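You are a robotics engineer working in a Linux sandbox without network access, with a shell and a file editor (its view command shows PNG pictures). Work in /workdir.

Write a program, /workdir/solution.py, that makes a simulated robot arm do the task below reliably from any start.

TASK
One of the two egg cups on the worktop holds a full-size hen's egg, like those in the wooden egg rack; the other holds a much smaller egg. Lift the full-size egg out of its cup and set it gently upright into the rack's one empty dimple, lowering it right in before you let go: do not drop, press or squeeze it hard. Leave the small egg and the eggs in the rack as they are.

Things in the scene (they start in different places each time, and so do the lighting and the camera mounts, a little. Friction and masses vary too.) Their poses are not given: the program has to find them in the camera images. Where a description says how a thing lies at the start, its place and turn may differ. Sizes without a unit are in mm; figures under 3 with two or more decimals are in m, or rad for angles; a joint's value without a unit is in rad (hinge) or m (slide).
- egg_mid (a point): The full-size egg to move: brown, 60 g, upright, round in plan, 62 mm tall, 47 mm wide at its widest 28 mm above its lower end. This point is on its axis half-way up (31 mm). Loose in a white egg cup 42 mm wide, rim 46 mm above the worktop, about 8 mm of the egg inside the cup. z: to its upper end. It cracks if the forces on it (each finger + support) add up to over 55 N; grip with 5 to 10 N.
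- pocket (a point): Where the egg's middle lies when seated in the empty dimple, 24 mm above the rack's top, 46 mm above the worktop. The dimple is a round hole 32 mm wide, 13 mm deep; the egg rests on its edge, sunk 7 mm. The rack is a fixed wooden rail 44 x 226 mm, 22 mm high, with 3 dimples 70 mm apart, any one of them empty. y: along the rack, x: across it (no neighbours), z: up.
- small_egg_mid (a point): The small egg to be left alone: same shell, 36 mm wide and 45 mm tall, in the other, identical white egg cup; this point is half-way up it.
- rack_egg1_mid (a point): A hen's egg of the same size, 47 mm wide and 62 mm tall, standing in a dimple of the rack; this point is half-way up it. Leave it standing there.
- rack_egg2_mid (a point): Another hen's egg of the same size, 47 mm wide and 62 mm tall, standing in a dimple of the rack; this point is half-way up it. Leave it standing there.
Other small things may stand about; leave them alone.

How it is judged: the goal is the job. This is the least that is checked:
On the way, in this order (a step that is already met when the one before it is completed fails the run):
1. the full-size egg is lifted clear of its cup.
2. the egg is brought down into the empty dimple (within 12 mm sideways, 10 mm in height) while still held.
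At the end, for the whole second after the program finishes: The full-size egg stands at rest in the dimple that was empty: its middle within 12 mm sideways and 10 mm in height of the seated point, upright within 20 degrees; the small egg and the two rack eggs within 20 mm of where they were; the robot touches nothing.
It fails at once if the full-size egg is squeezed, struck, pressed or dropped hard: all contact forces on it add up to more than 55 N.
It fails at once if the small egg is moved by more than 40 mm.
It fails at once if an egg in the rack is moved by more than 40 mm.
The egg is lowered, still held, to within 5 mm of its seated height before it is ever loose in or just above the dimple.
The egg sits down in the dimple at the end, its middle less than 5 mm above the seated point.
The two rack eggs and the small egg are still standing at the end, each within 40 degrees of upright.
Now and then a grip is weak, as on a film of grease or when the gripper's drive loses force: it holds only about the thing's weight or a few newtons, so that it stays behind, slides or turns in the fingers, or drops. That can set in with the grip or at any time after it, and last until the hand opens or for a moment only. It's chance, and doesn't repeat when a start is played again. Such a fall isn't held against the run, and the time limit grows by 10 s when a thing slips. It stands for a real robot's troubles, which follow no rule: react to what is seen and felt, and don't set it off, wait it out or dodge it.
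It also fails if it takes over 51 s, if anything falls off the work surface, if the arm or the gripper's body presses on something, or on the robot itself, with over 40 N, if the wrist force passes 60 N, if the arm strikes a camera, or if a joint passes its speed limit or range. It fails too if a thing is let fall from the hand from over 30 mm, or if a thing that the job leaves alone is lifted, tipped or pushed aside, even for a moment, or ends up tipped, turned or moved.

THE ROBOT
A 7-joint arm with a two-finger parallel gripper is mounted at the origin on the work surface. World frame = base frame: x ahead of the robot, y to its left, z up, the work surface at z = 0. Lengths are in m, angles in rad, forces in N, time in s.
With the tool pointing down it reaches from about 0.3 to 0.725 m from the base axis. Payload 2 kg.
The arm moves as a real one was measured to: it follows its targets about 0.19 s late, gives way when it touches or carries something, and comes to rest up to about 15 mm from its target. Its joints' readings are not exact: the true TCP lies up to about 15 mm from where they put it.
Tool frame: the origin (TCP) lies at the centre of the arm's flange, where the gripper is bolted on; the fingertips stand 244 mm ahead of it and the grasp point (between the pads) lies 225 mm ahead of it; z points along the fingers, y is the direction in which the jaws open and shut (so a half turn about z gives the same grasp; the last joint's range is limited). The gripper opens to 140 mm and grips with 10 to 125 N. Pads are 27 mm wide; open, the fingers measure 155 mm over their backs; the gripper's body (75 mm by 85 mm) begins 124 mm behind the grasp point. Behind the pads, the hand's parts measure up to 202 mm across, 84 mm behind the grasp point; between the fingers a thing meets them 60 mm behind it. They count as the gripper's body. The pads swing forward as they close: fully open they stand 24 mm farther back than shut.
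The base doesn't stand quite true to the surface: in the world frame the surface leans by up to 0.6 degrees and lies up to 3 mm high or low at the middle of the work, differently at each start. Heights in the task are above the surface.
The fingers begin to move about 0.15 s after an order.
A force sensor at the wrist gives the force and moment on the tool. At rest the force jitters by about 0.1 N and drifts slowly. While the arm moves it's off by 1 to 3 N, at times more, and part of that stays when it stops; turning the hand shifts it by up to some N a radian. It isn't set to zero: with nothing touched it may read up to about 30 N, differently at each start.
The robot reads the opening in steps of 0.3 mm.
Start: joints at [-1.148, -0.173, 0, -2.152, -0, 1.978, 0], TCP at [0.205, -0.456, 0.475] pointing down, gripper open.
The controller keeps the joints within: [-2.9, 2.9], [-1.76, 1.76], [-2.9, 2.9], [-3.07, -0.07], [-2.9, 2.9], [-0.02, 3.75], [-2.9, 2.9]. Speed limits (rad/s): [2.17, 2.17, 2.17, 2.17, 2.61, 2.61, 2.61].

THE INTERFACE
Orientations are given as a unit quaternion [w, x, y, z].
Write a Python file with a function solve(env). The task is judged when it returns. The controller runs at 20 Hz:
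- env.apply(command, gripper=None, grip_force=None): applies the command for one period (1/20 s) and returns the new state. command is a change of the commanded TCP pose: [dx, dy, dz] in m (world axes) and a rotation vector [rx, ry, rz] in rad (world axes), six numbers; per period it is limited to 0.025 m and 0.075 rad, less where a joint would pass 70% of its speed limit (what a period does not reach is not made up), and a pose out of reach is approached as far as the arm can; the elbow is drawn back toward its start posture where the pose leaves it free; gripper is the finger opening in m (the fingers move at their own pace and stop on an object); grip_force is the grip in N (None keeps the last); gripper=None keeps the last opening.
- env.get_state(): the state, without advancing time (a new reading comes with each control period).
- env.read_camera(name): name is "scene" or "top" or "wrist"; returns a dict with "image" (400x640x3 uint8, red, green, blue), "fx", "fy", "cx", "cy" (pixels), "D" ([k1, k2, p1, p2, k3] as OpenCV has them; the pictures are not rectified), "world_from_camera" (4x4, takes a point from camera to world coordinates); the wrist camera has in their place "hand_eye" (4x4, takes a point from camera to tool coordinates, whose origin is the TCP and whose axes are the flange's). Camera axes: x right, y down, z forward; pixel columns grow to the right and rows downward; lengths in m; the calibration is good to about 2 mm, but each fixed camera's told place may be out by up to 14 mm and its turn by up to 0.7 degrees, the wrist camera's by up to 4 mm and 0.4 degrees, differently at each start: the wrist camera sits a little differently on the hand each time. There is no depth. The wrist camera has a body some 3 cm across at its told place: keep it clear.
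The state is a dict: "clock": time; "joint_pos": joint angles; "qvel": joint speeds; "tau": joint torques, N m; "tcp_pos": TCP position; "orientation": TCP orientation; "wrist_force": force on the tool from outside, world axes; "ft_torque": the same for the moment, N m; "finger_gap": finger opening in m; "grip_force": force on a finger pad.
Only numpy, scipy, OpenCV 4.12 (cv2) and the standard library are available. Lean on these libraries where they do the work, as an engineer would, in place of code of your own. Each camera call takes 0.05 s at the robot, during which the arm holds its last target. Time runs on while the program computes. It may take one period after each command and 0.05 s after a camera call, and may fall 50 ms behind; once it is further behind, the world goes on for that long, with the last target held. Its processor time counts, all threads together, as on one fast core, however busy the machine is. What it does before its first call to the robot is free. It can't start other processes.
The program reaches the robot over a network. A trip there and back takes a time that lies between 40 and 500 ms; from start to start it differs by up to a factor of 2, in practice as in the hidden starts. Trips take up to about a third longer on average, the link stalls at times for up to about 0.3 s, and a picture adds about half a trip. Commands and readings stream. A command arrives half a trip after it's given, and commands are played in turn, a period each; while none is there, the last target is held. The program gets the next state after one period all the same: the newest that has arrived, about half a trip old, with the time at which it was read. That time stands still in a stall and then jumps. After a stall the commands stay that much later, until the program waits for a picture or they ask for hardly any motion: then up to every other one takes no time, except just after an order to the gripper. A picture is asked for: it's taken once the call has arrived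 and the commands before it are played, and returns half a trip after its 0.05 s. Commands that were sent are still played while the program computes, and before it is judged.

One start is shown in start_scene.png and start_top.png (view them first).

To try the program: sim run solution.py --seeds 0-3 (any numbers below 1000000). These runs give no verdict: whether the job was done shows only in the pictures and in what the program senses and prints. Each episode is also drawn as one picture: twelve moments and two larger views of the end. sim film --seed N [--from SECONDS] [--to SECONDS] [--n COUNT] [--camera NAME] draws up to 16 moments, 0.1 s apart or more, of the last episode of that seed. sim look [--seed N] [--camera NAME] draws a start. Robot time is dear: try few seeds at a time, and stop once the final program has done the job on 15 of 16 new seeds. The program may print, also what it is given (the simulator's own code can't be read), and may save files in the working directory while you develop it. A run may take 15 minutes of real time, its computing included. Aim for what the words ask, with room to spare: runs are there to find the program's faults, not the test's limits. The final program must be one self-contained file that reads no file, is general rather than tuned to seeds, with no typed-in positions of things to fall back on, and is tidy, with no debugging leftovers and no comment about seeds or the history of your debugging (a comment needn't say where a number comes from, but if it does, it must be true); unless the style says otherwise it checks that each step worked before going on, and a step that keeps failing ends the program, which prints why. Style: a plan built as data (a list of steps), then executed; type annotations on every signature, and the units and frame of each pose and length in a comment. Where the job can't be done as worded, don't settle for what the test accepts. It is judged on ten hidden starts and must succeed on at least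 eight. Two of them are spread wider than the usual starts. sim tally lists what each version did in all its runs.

View /workdir/start_scene.png

View /workdir/start_top.png

```bash
cd /workdir; ls -la; sim --help; sim run --help; sim look --help; sim film --help; nproc; python3 -V
```

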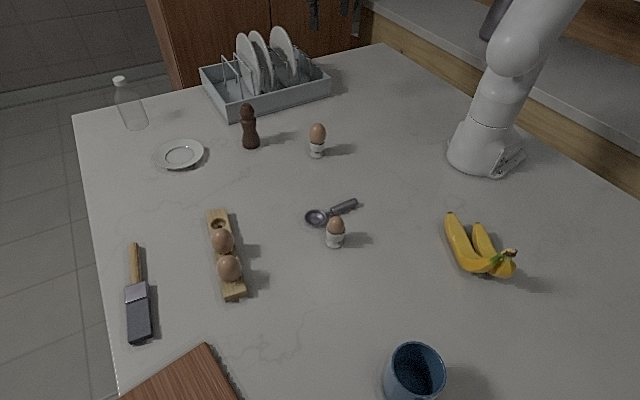

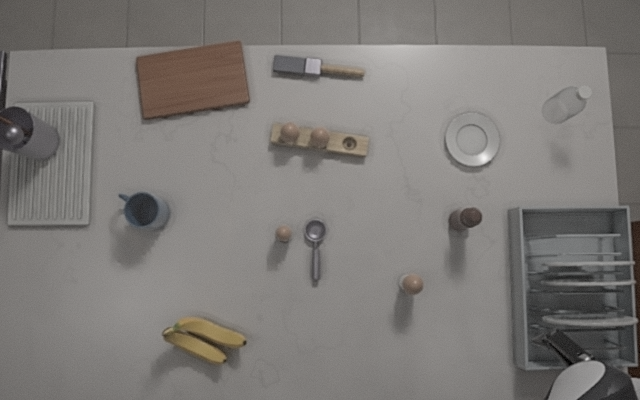

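```text
total 668
drwxr-xr-x  3 agent agent   4096 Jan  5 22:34 .
drwxr-xr-x 23 root  root    4096 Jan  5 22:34 ..
drwxr-xr-x  2 agent agent   4096 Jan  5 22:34 pics
-rw-r--r--  1 agent agent 351151 Jan  1  1970 start_scene.png
-rw-r--r--  1 agent agent 318895 Jan  1  1970 start_top.png
usage: sim [-h] {run,look,film,tally} ...

positional arguments:
  {run,look,film,tally}

options:
  -h, --help            show this help message and exit
usage: sim run [-h] [--seeds SEEDS] [--film] program

positional arguments:
  program

options:
  -h, --help     show this help message and exit
  --seeds SEEDS
  --film
usage: sim look [-h] [--seed SEED] [--camera CAMERA]

options:
  -h, --help       show this help message and exit
  --seed SEED
  --camera CAMERA
usage: sim film [-h] [--seed SEED] [--from START] [--to STOP] [--n N]
                [--camera CAMERA]

options:
  -h, --help       show this help message and exit
  --seed SEED
  --from START
  --to STOP
  --n N
  --camera CAMERA
4
Python 3.13.15
```

```bash
cd /workdir; for s in 1 2 3; do sim look --seed $s; done; sim look --seed 1 --camera wrist; ls pics; sim tally
```

```text
picture: /workdir/pics/look_1.png
picture: /workdir/pics/look_2.png
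picture: /workdir/pics/look_3.png
picture: /workdir/pics/look_4.png
look_1.png
look_2.png
look_3.png
look_4.png
no runs yet
```

View /workdir/pics/look_1.png

View /workdir/pics/look_2.png

View /workdir/pics/look_3.png

View /workdir/pics/look_4.png

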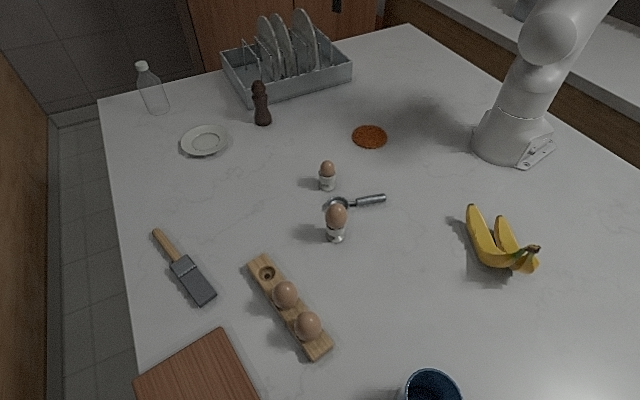

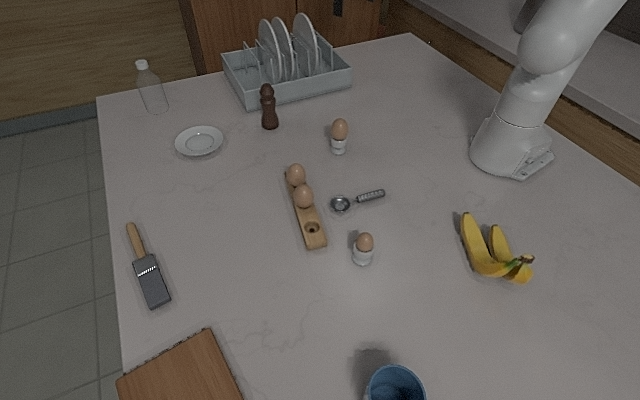

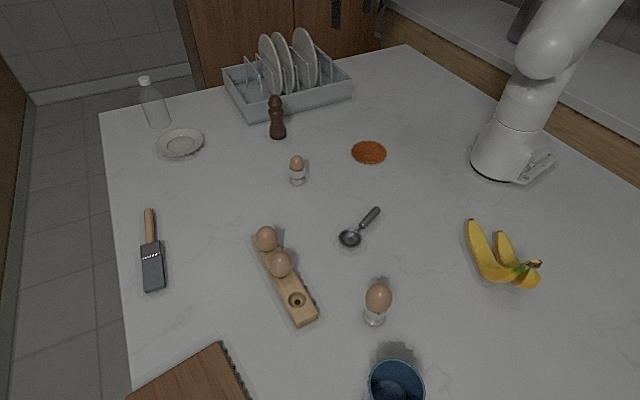

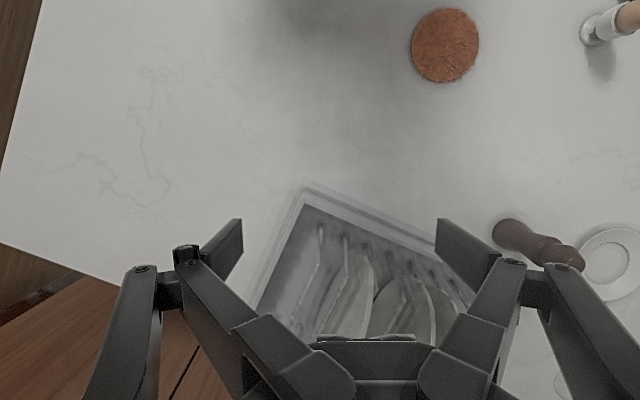

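```bash
cd /workdir; mkdir -p data; cat > probe.py <<'E'
import pickle, numpy as np, os
def solve(env):
    np.set_printoptions(precision=4, suppress=True)
    d={'state':env.get_state()}
    for n in ('scene','top','wrist'):
        d[n]=env.read_camera(n)
        print(n, env.get_state()['clock'])
    key=int(abs(d['top']['world_from_camera'][0,3])*1e7)%100000
    pickle.dump(d,open(f'data/p{key}.pkl','wb'))
    print('key',key)
    print(d['state'])
    for n in ('scene','top','wrist'):
        print(n,{k:v for k,v in d[n].items() if k!='image'})
E
sim run probe.py --seeds 0-1; ls data
```

```text
seed 0: ran (1.9 s)
  peaks (forces smoothed over 0.04 s; joint_speed as a share of its limit): {'wrist_N': 0.1, 'joint_speed': 0.0}
  printed:
    scene 0.1417
    top 0.375
    wrist 0.55
    key 93924
    {'clock': 0.0, 'joint_pos': array([-1.148 , -0.1741,  0.0002, -2.1509, -0.    ,  1.9786,  0.    ]), 'qvel': array([-0.0023, -0.0014, -0.0018,  0.0001,  0.0008,  0.0038,  0.0003]), 'tau': array([ -0.0995, -25.0611,  -0.2732,  23.7032,   0.6518,   2.4887,
            -0.0351]), 'tcp_pos': array([ 0.2053, -0.456 ,  0.4758]), 'orientation': array([ 0.0005,  0.8398, -0.5429,  0.0007]), 'wrist_force': array([  7.2818,  13.9714, -23.4005]), 'ft_torque': array([ 0.424 , -0.019 ,  0.1188]), 'grip_force': 0.0, 'finger_gap': 0.139988}
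    scene {'fx': 355.224889187389, 'fy': 355.224889187389, 'cx': 314.919659791075, 'cy': 199.8404190179326, 'D': array([0.0117, 0.    , 0.    , 0.    , 0.    ]), 'world_from_camera': array([[-0.8639,  0.3731, -0.3384,  0.7678],
           [ 0.5035,  0.6596, -0.5581,  0.411 ],
           [ 0.015 , -0.6525, -0.7577,  0.6426],
           [ 0.    ,  0.    ,  0.    ,  1.    ]])}
    top {'fx': 524.119048714634, 'fy': 524.119048714634, 'cx': 309.22311005193245, 'cy': 205.65099812322524, 'D': array([-0.0755,  0.    ,  0.    ,  0.    ,  0.    ]), 'world_from_camera': array([[ 0.0054, -0.9938,  0.1107,  0.4094],
           [-1.    , -0.0046,  0.0071,  0.0024],
           [-0.0065, -0.1107, -0.9938,  1.2469],
           [ 0.    ,  0.    ,  0.    ,  1.    ]])}
    wrist {'fx': 287.6088016642446, 'fy': 287.6088016642446, 'cx': 318.98036096227816, 'cy': 196.12891925815634, 'D': array([0.0093, 0.    , 0.    , 0.    , 0.    ]), 'hand_eye': array([[ 0.0006,  0.9775,  0.2109, -0.0711],
           [-1.    ,  0.0006,  0.0001,  0.0172],
           [-0.0001, -0.2109,  0.9775,  0.0183],
           [ 0.    ,  0.    ,  0.    ,  1.    ]])}
seed 1: ran (1.89 s)
  peaks (forces smoothed over 0.04 s; joint_speed as a share of its limit): {'wrist_N': 0.05, 'joint_speed': 0.0}
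  printed:
    scene 0.1417
    top 0.35
    wrist 0.55
    key 87414
    {'clock': 0.0, 'joint_pos': array([-1.148 , -0.1741,  0.0001, -2.1509,  0.    ,  1.9786, -0.    ]), 'qvel': array([-0.0019,  0.0001,  0.0022,  0.0024,  0.0014,  0.002 ,  0.0011]), 'tau': array([  0.1662, -25.1015,   0.0485,  23.7199,   0.6834,   2.4921,
            -0.037 ]), 'tcp_pos': array([ 0.2052, -0.456 ,  0.4758]), 'orientation': array([ 0.0005,  0.8398, -0.5429,  0.0007]), 'wrist_force': array([  2.0739, -13.3365,  -6.0346]), 'ft_torque': array([ 0.0302, -0.0045,  0.0048]), 'grip_force': 0.0, 'finger_gap': 0.139988}
    scene {'fx': 355.224889187389, 'fy': 355.224889187389, 'cx': 314.919659791075, 'cy': 199.8404190179326, 'D': array([0.0117, 0.    , 0.    , 0.    , 0.    ]), 'world_from_camera': array([[-0.899 ,  0.3361, -0.2806,  0.7606],
           [ 0.4378,  0.6794, -0.5889,  0.438 ],
           [-0.0073, -0.6523, -0.7579,  0.6283],
           [ 0.    ,  0.    ,  0.    ,  1.    ]])}
    top {'fx': 524.119048714634, 'fy': 524.119048714634, 'cx': 309.22311005193245, 'cy': 205.65099812322524, 'D': array([-0.0755,  0.    ,  0.    ,  0.    ,  0.    ]), 'world_from_camera': array([[ 0.0148, -0.9941,  0.1071,  0.4087],
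           [-0.9997, -0.0169, -0.0192,  0.0337],
           [ 0.0209, -0.1068, -0.9941,  1.2207],
           [ 0.    ,  0.    ,  0.    ,  1.    ]])}
    wrist {'fx': 287.6088016642446, 'fy': 287.6088016642446, 'cx': 318.98036096227816, 'cy': 196.12891925815634, 'D': array([0.0093, 0.    , 0.    , 0.    , 0.    ]), 'hand_eye': array([[ 0.0006,  0.9775,  0.2109, -0.0711],
           [-1.    ,  0.0006,  0.0001,  0.0172],
           [-0.0001, -0.2109,  0.9775,  0.0183],
           [ 0.    ,  0.    ,  0.    ,  1.    ]])}
2 run
p87414.pkl
p93924.pkl
```

```bash
cd /workdir; for s in 4 5 6 7 8 9 10 11 12 13 14 15; do sim look --seed $s --camera top; done >/dev/null; python3 -c "
import cv2,numpy as np
im=[cv2.imread(f'pics/look_{i}.png') for i in range(5,17)]
cv2.imwrite('m.png',np.vstack([np.hstack(im[i:i+3]) for i in range(0,12,3)]))
import pickle
o=[]
for k in (93924,87414):
  d=pickle.load(open(f'data/p{k}.pkl','rb'))
  o.append(np.hstack([cv2.resize(d[n]['image'][100:360,150:450,::-1],None,fx=3,fy=3,interpolation=cv2.INTER_CUBIC) for n in ('top','scene')]))
cv2.imwrite('z.png',np.vstack(o))
"
```

View /workdir/m.png

View /workdir/z.png

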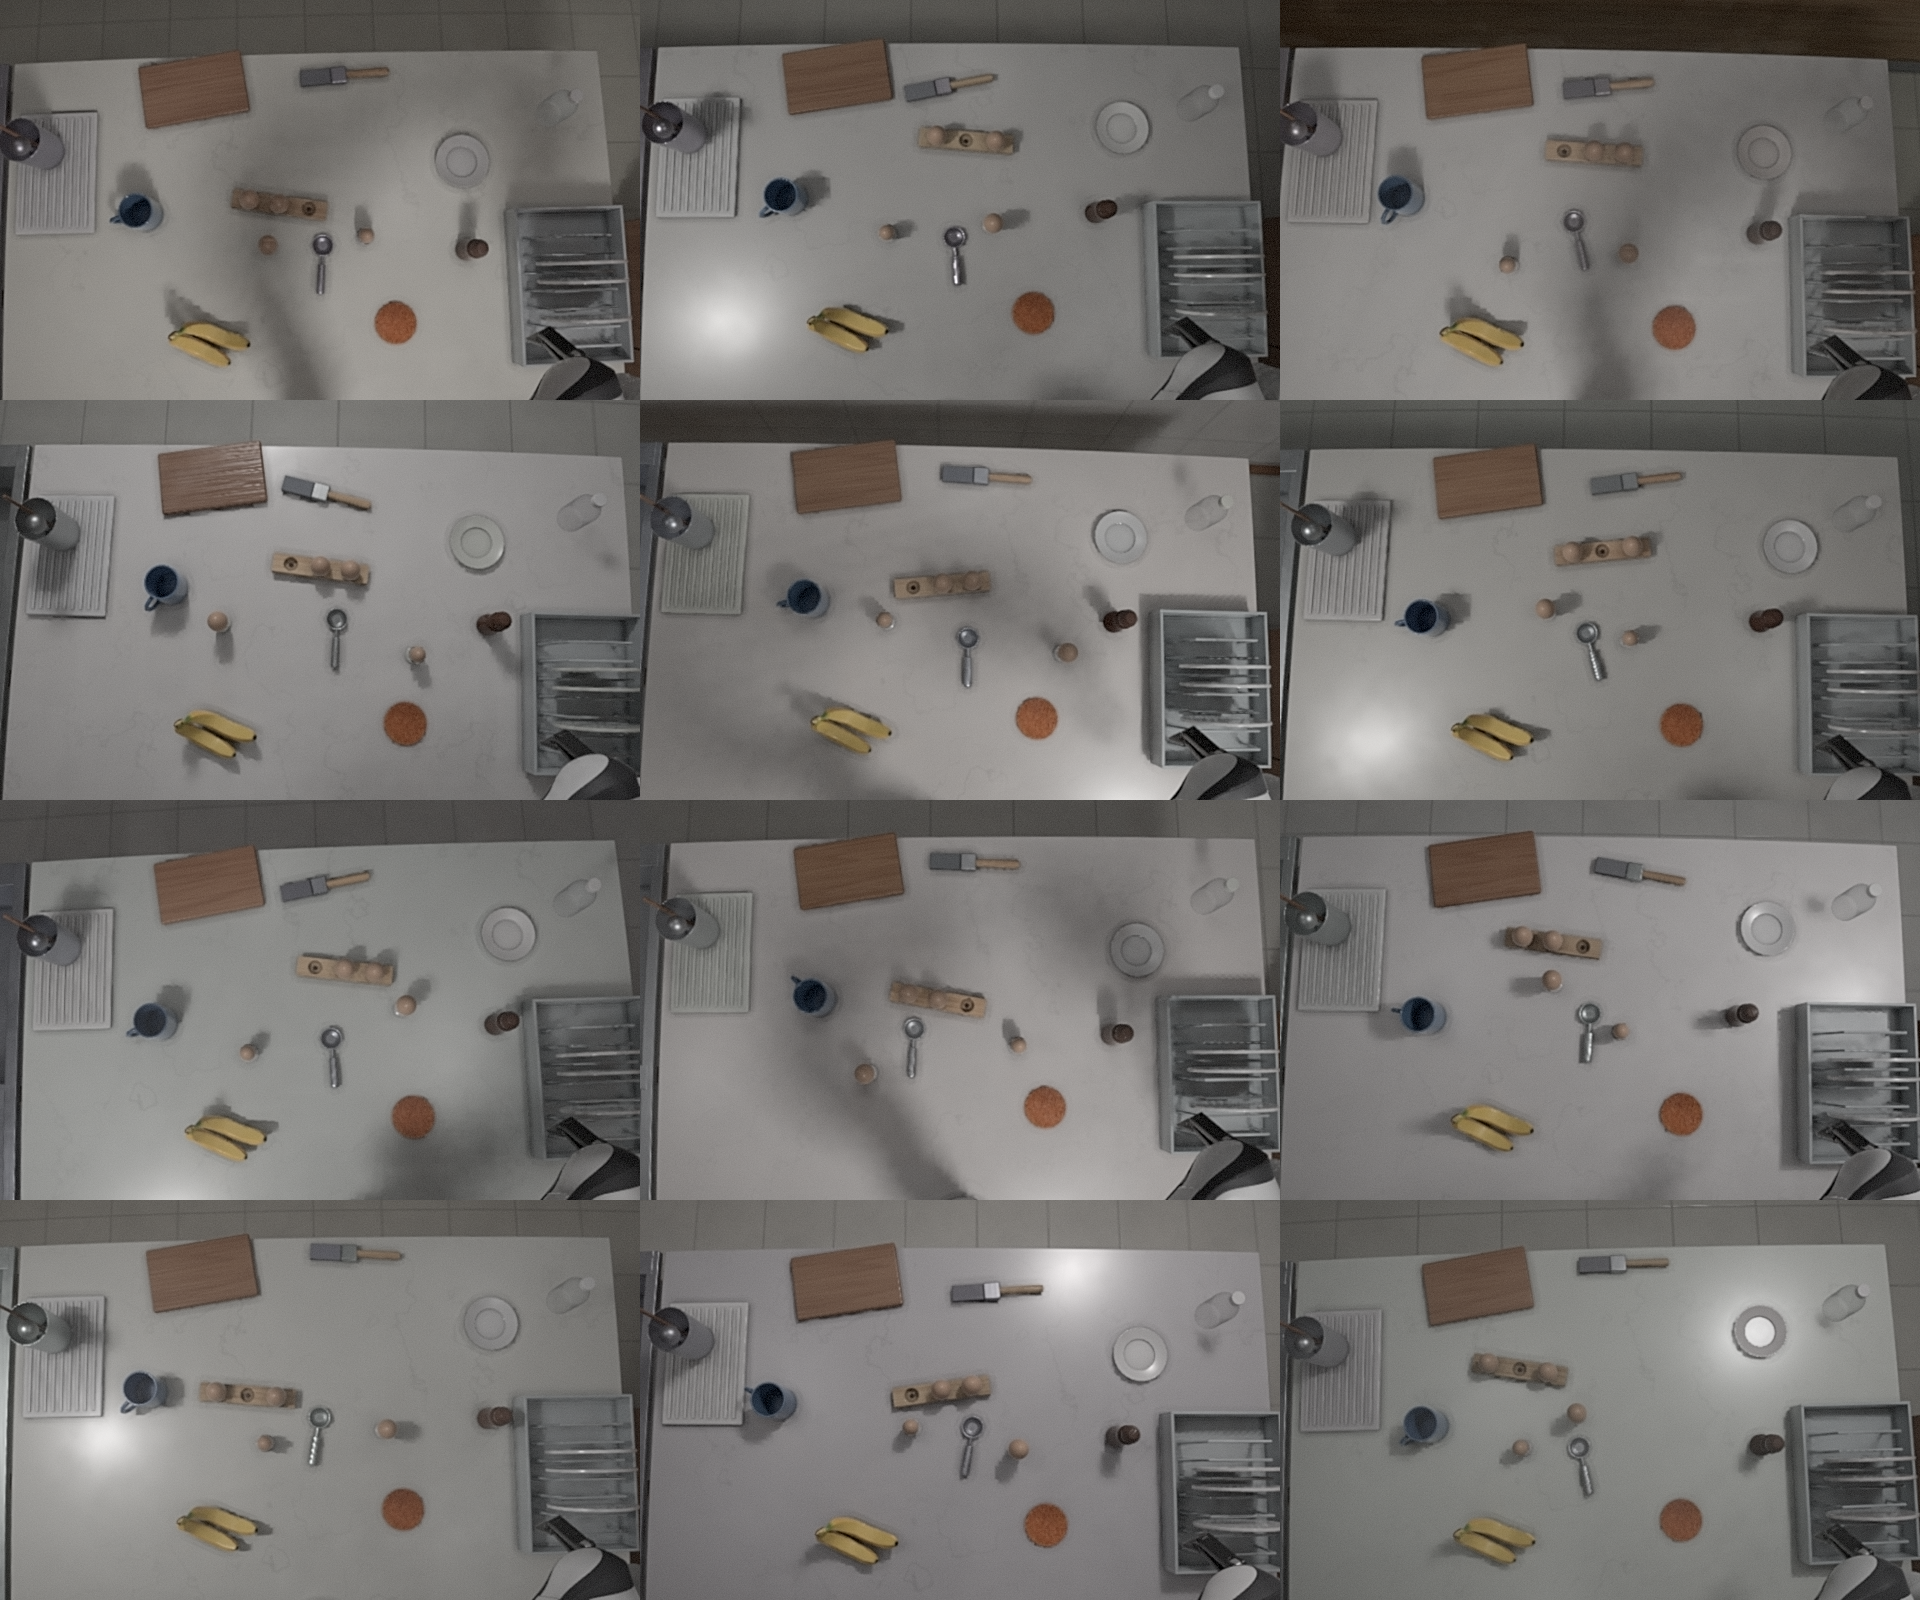

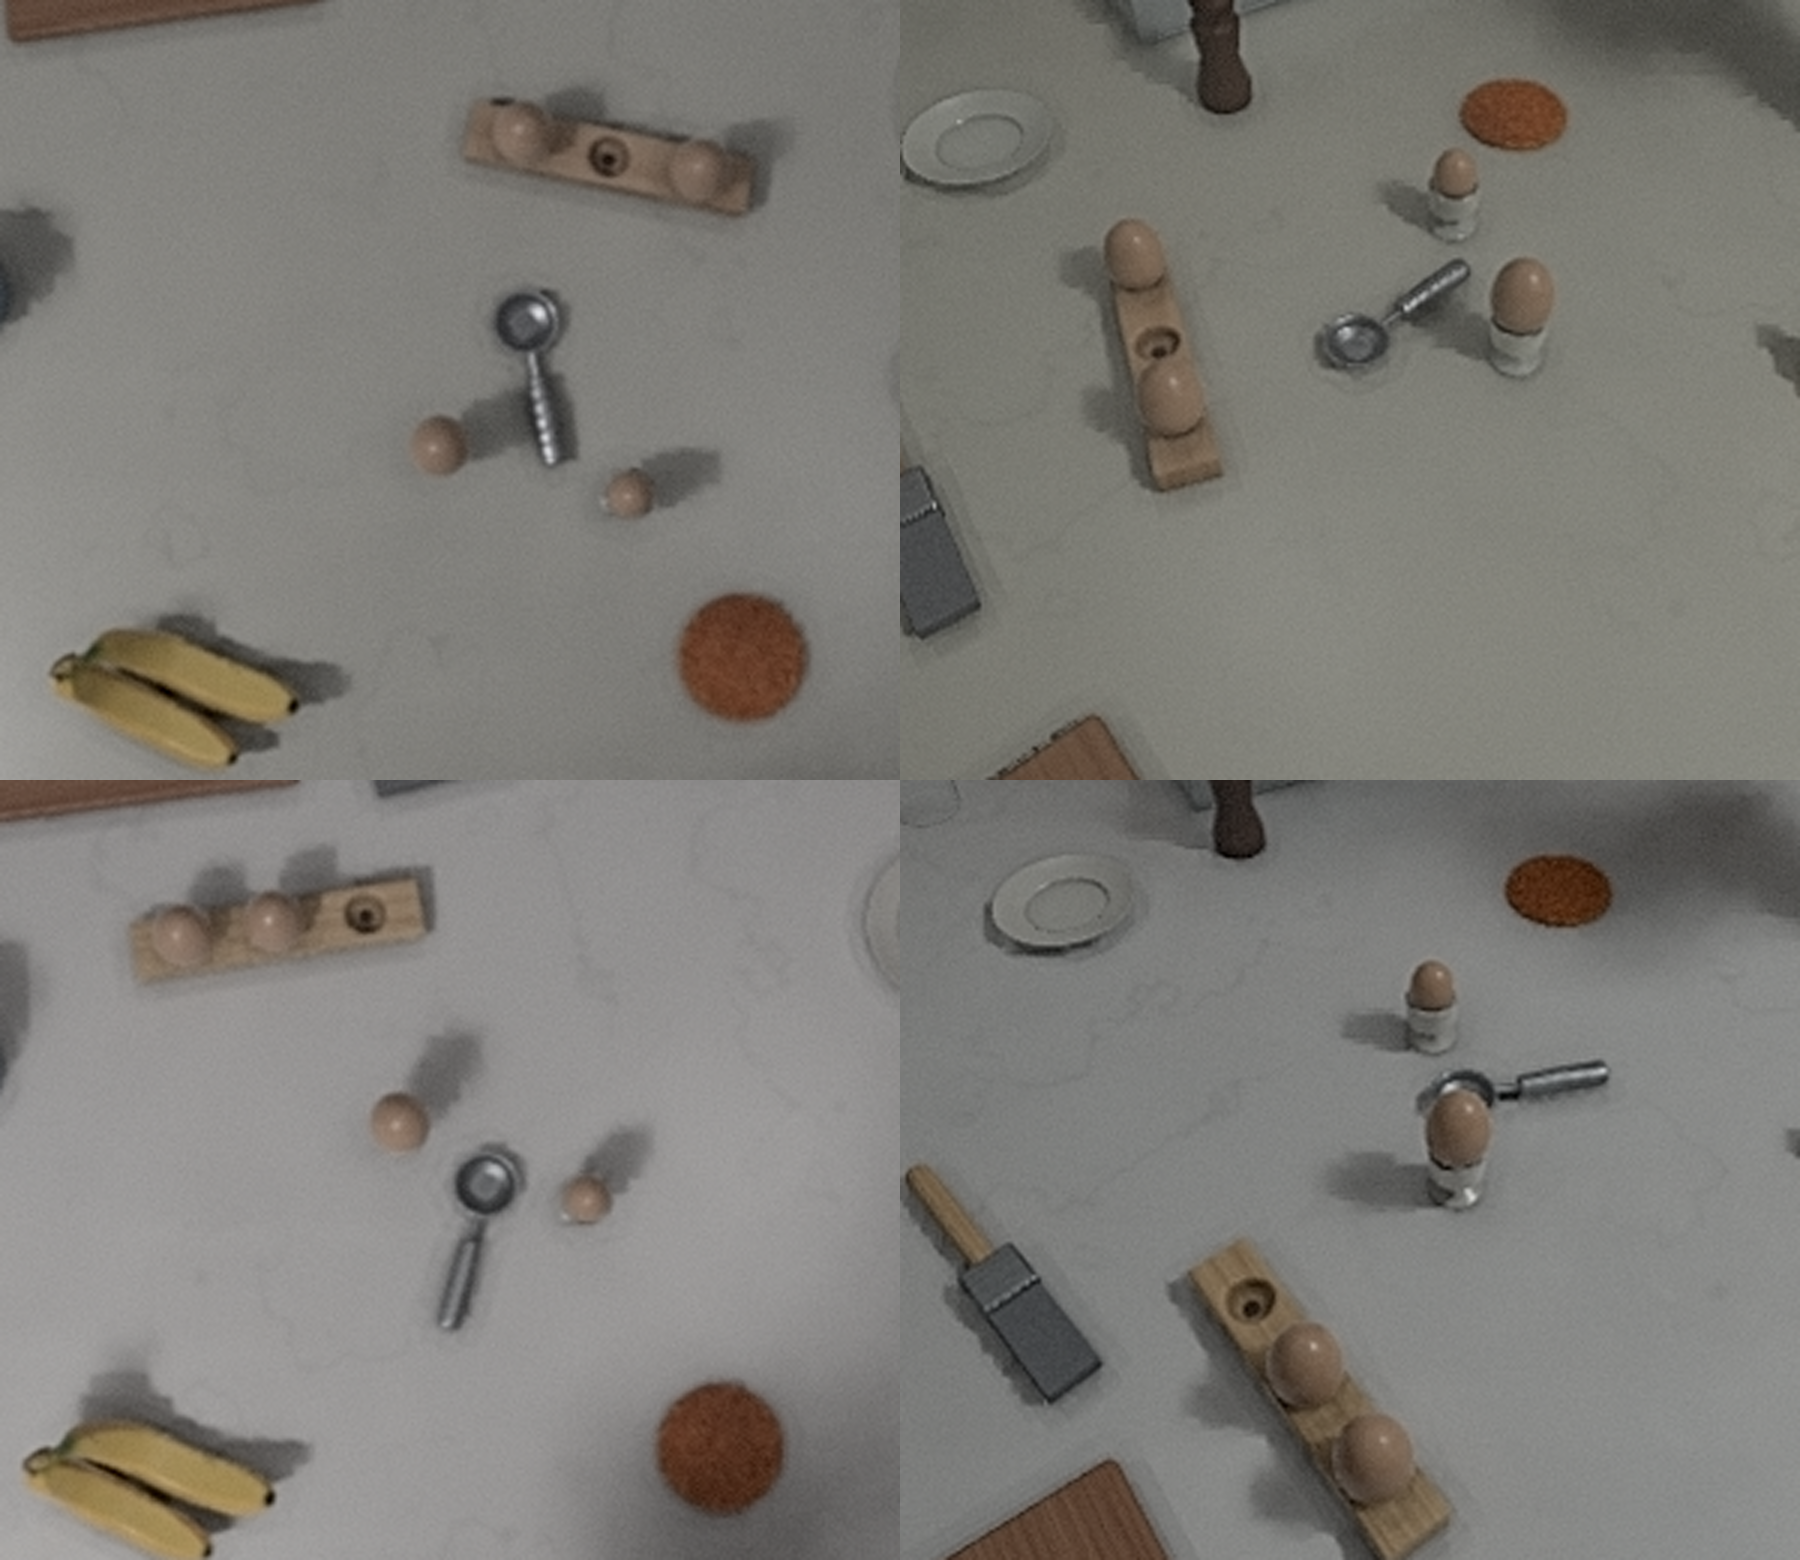

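```bash
cd /workdir; cat > coarse.py <<'E'
import numpy as np, cv2
from scipy.spatial.transform import Rotation as Rot
class View:
    def __init__(s,shot,pose):
        s.image=shot['image']; s.K=np.array([[shot['fx'],0,shot['cx']],[0,shot['fy'],shot['cy']],[0,0,1]]); s.D=np.array(shot['D'],float); s.pose=np.array(pose)
    def project(s,P):
        c=(np.asarray(P)-s.pose[:3,3])@s.pose[:3,:3]
        n=c[...,:2]/c[...,2:]; n=n*(1+s.D[0]*(n**2).sum(-1,keepdims=True))
        return n*[s.K[0,0],s.K[1,1]]+s.K[:2,2]
    def rays(s,px):
        n=cv2.undistortPoints(np.asarray(px,float).reshape(-1,1,2),s.K,s.D).reshape(-1,2)
        return np.c_[n,np.ones(len(n))]@s.pose[:3,:3].T
    def on_plane(s,px,z):
        r=s.rays(px); return s.pose[:3,3]+r*((z-s.pose[2,3])/r[:,2:])
def warmth(im):
    f=cv2.GaussianBlur(im.astype(np.float32),(0,0),0.8)+4
    l=np.log(f); w=l[...,0]-l[...,2]
    return w-np.median(w[::4,::4])
def blobs(v,z):
    m=(warmth(v.image)>0.2).astype(np.uint8)
    m=cv2.morphologyEx(m,cv2.MORPH_OPEN,np.ones((3,3),np.uint8))
    out=[]
    for c in cv2.findContours(m,cv2.RETR_EXTERNAL,cv2.CHAIN_APPROX_NONE)[0]:
        if len(c)<20: continue
        p=v.on_plane(c[:,0],z)[:,:2].astype(np.float32)
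        ctr,(a,b),ang=cv2.minAreaRect(p*1000)
        if a<b: a,b,ang=b,a,ang+90
        out.append((np.array(ctr)/1000,a/1000,b/1000,np.radians(ang),2*np.sqrt(cv2.contourArea(p)/np.pi)))
    return [o for o in out if .25<np.hypot(*o[0])<.8]
def survey(v):
    eggs=sorted([o for o in blobs(v,.069) if .028<o[4]<.058 and o[1]<1.3*o[2]],key=lambda o:abs(o[4]-.047))
    rack=min(blobs(v,.022),key=lambda o:abs(o[1]-.226)+abs(o[2]-.048))
    u=np.array([np.cos(rack[3]),np.sin(rack[3])])
    g=v.image.astype(np.float32).mean(2); d=cv2.GaussianBlur(g,(0,0),2)/cv2.GaussianBlur(g,(0,0),7)
    d=cv2.erode(d,np.ones((5,5)))
    P=np.array([[*(rack[0]+k*.07*u),.022] for k in (-1,0,1)]); px=v.project(P).round().astype(int)
    sc=d[px[:,1],px[:,0]]
    return eggs,rack,P[sc.argmin()],sc
E
cat > t.py <<'E'
from coarse import *; import pickle
np.set_printoptions(precision=3,suppress=True)
d=pickle.load(open('data/p93924.pkl','rb'))['top']
for i in range(5,17):
    d['image']=cv2.imread(f'pics/look_{i}.png')[...,::-1]
    e,r,p,sc=survey(View(d,d['world_from_camera']))
    print(i-1,[np.r_[o[0],o[1],o[2],o[4]] for o in e],np.r_[r[0],r[1:4]],sc)
E
python3 t.py
cat coarse.py > probe2.py; cat >> probe2.py <<'E'
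import pickle
def solve(env):
    np.set_printoptions(precision=4,suppress=True)
    log=[];shots=[]
    s=env.get_state()
    R=lambda s:Rot.from_quat(s['orientation'],scalar_first=True)
    cmd=[s['tcp_pos'].copy(),R(s)]
    def step(p,r,**k):
        s=env.apply(np.r_[p-cmd[0],(r*cmd[1].inv()).as_rotvec()],**k); cmd[:]=p,r
        log.append((p.copy(),r.as_quat(),s)); return s
    def wait(n,**k):
        for _ in range(n): s=step(*cmd,**k)
        return s
    def move(p,r,T):
        p0,r0=cmd; rv=(r*r0.inv()).as_rotvec(); n=int(T*20)
        for t in np.arange(1,n+1)/n:
            a=t**3*(10-15*t+6*t*t); step(p0+(p-p0)*a,Rot.from_rotvec(rv*a)*r0)
    def shot(n):
        d=env.read_camera(n); d['name']=n; d['state']=env.get_state(); d['after']=wait(1); shots.append(d); return d
    def go(p,r,T,n=1):
        move(p,r,T); s=wait(12); print('err',s['clock'],s['tcp_pos']-p,(R(s)*r.inv()).as_rotvec())
        for i in range(n):
            move(cmd[0]+p-s['tcp_pos'],r*R(s).inv()*cmd[1],.3); s=wait(12); print('  err',s['tcp_pos']-p,(R(s)*r.inv()).as_rotvec())
    top=shot('top'); shot('scene')
    eggs,rack,P,sc=survey(View(top,top['world_from_camera']))
    yaw=rack[3]%np.pi-np.pi
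    r=Rot.from_euler('z',yaw)*Rot.from_euler('x',np.pi)
    e=eggs[0][0]
    wait(1,gripper=.085,grip_force=10)
    go(np.r_[P[:2],.42],r,2.5,0); shot('wrist')
    go(np.r_[P[:2],.34],r,1.,2); shot('wrist'); shot('scene')
    move(np.r_[P[:2],.42],r,.7)
    go(np.r_[e,.42],r,1.5,0); shot('wrist')
    go(np.r_[e,.37],r,.8,2); shot('wrist'); shot('scene')
    wait(15,gripper=.047); shot('wrist')
    wait(15,gripper=.0); shot('wrist')
    key=int(abs(top['world_from_camera'][0,3])*1e7)%100000
    print(key,e,P)
    pickle.dump((log,shots),open(f'data/q{key}.pkl','wb'))
E
```

```text
4 [array([0.453, 0.105, 0.037, 0.035, 0.036])] [0.549 0.083 0.22  0.044 1.437] [0.592 1.022 1.087]
5 [array([ 0.535, -0.344,  0.044,  0.037,  0.041]), array([ 0.503, -0.088,  0.036,  0.034,  0.036])] [ 0.705 -0.028  0.217  0.049  1.487] [1.033 0.624 1.004]
6 [array([ 0.434, -0.078,  0.034,  0.031,  0.033])] [0.676 0.001 0.22  0.046 1.505] [1.053 1.065 0.683]
7 [array([0.505, 0.219, 0.036, 0.036, 0.036])] [ 0.635 -0.014  0.222  0.05   1.45 ] [0.867 0.847 0.624]
8 [array([ 0.437, -0.255,  0.034,  0.031,  0.034])] [0.598 0.029 0.218 0.043 1.645] [1.021 1.035 0.585]
9 [array([0.535, 0.11 , 0.036, 0.034, 0.036])] [ 0.679 -0.019  0.223  0.049  1.667] [1.072 0.614 0.997]
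10 [array([ 0.544, -0.208,  0.037,  0.034,  0.037]), array([ 0.508, -0.445,  0.035,  0.032,  0.035])] [ 0.632 -0.073  0.222  0.048  1.475] [1.067 1.045 0.691]
11 [array([0.388, 0.201, 0.035, 0.035, 0.035]), array([ 0.48 , -0.385,  0.032,  0.032,  0.03 ])] [0.561 0.039 0.221 0.046 1.409] [0.641 1.032 1.02 ]
12 [array([0.601, 0.097, 0.037, 0.034, 0.036])] [0.698 0.1   0.225 0.05  1.412] [0.572 0.998 1.09 ]
13 [array([ 0.489, -0.165,  0.032,  0.032,  0.032]), array([ 0.518, -0.428,  0.032,  0.03 ,  0.032])] [0.572 0.158 0.219 0.038 1.497] [0.945 0.744 0.902]
14 [array([ 0.443, -0.144,  0.036,  0.036,  0.037])] [0.58  0.031 0.226 0.049 1.722] [0.905 0.953 0.667]
15 [array([0.525, 0.039, 0.03 , 0.029, 0.03 ])] [0.634 0.178 0.217 0.04  1.409] [0.995 0.726 1.008]
```

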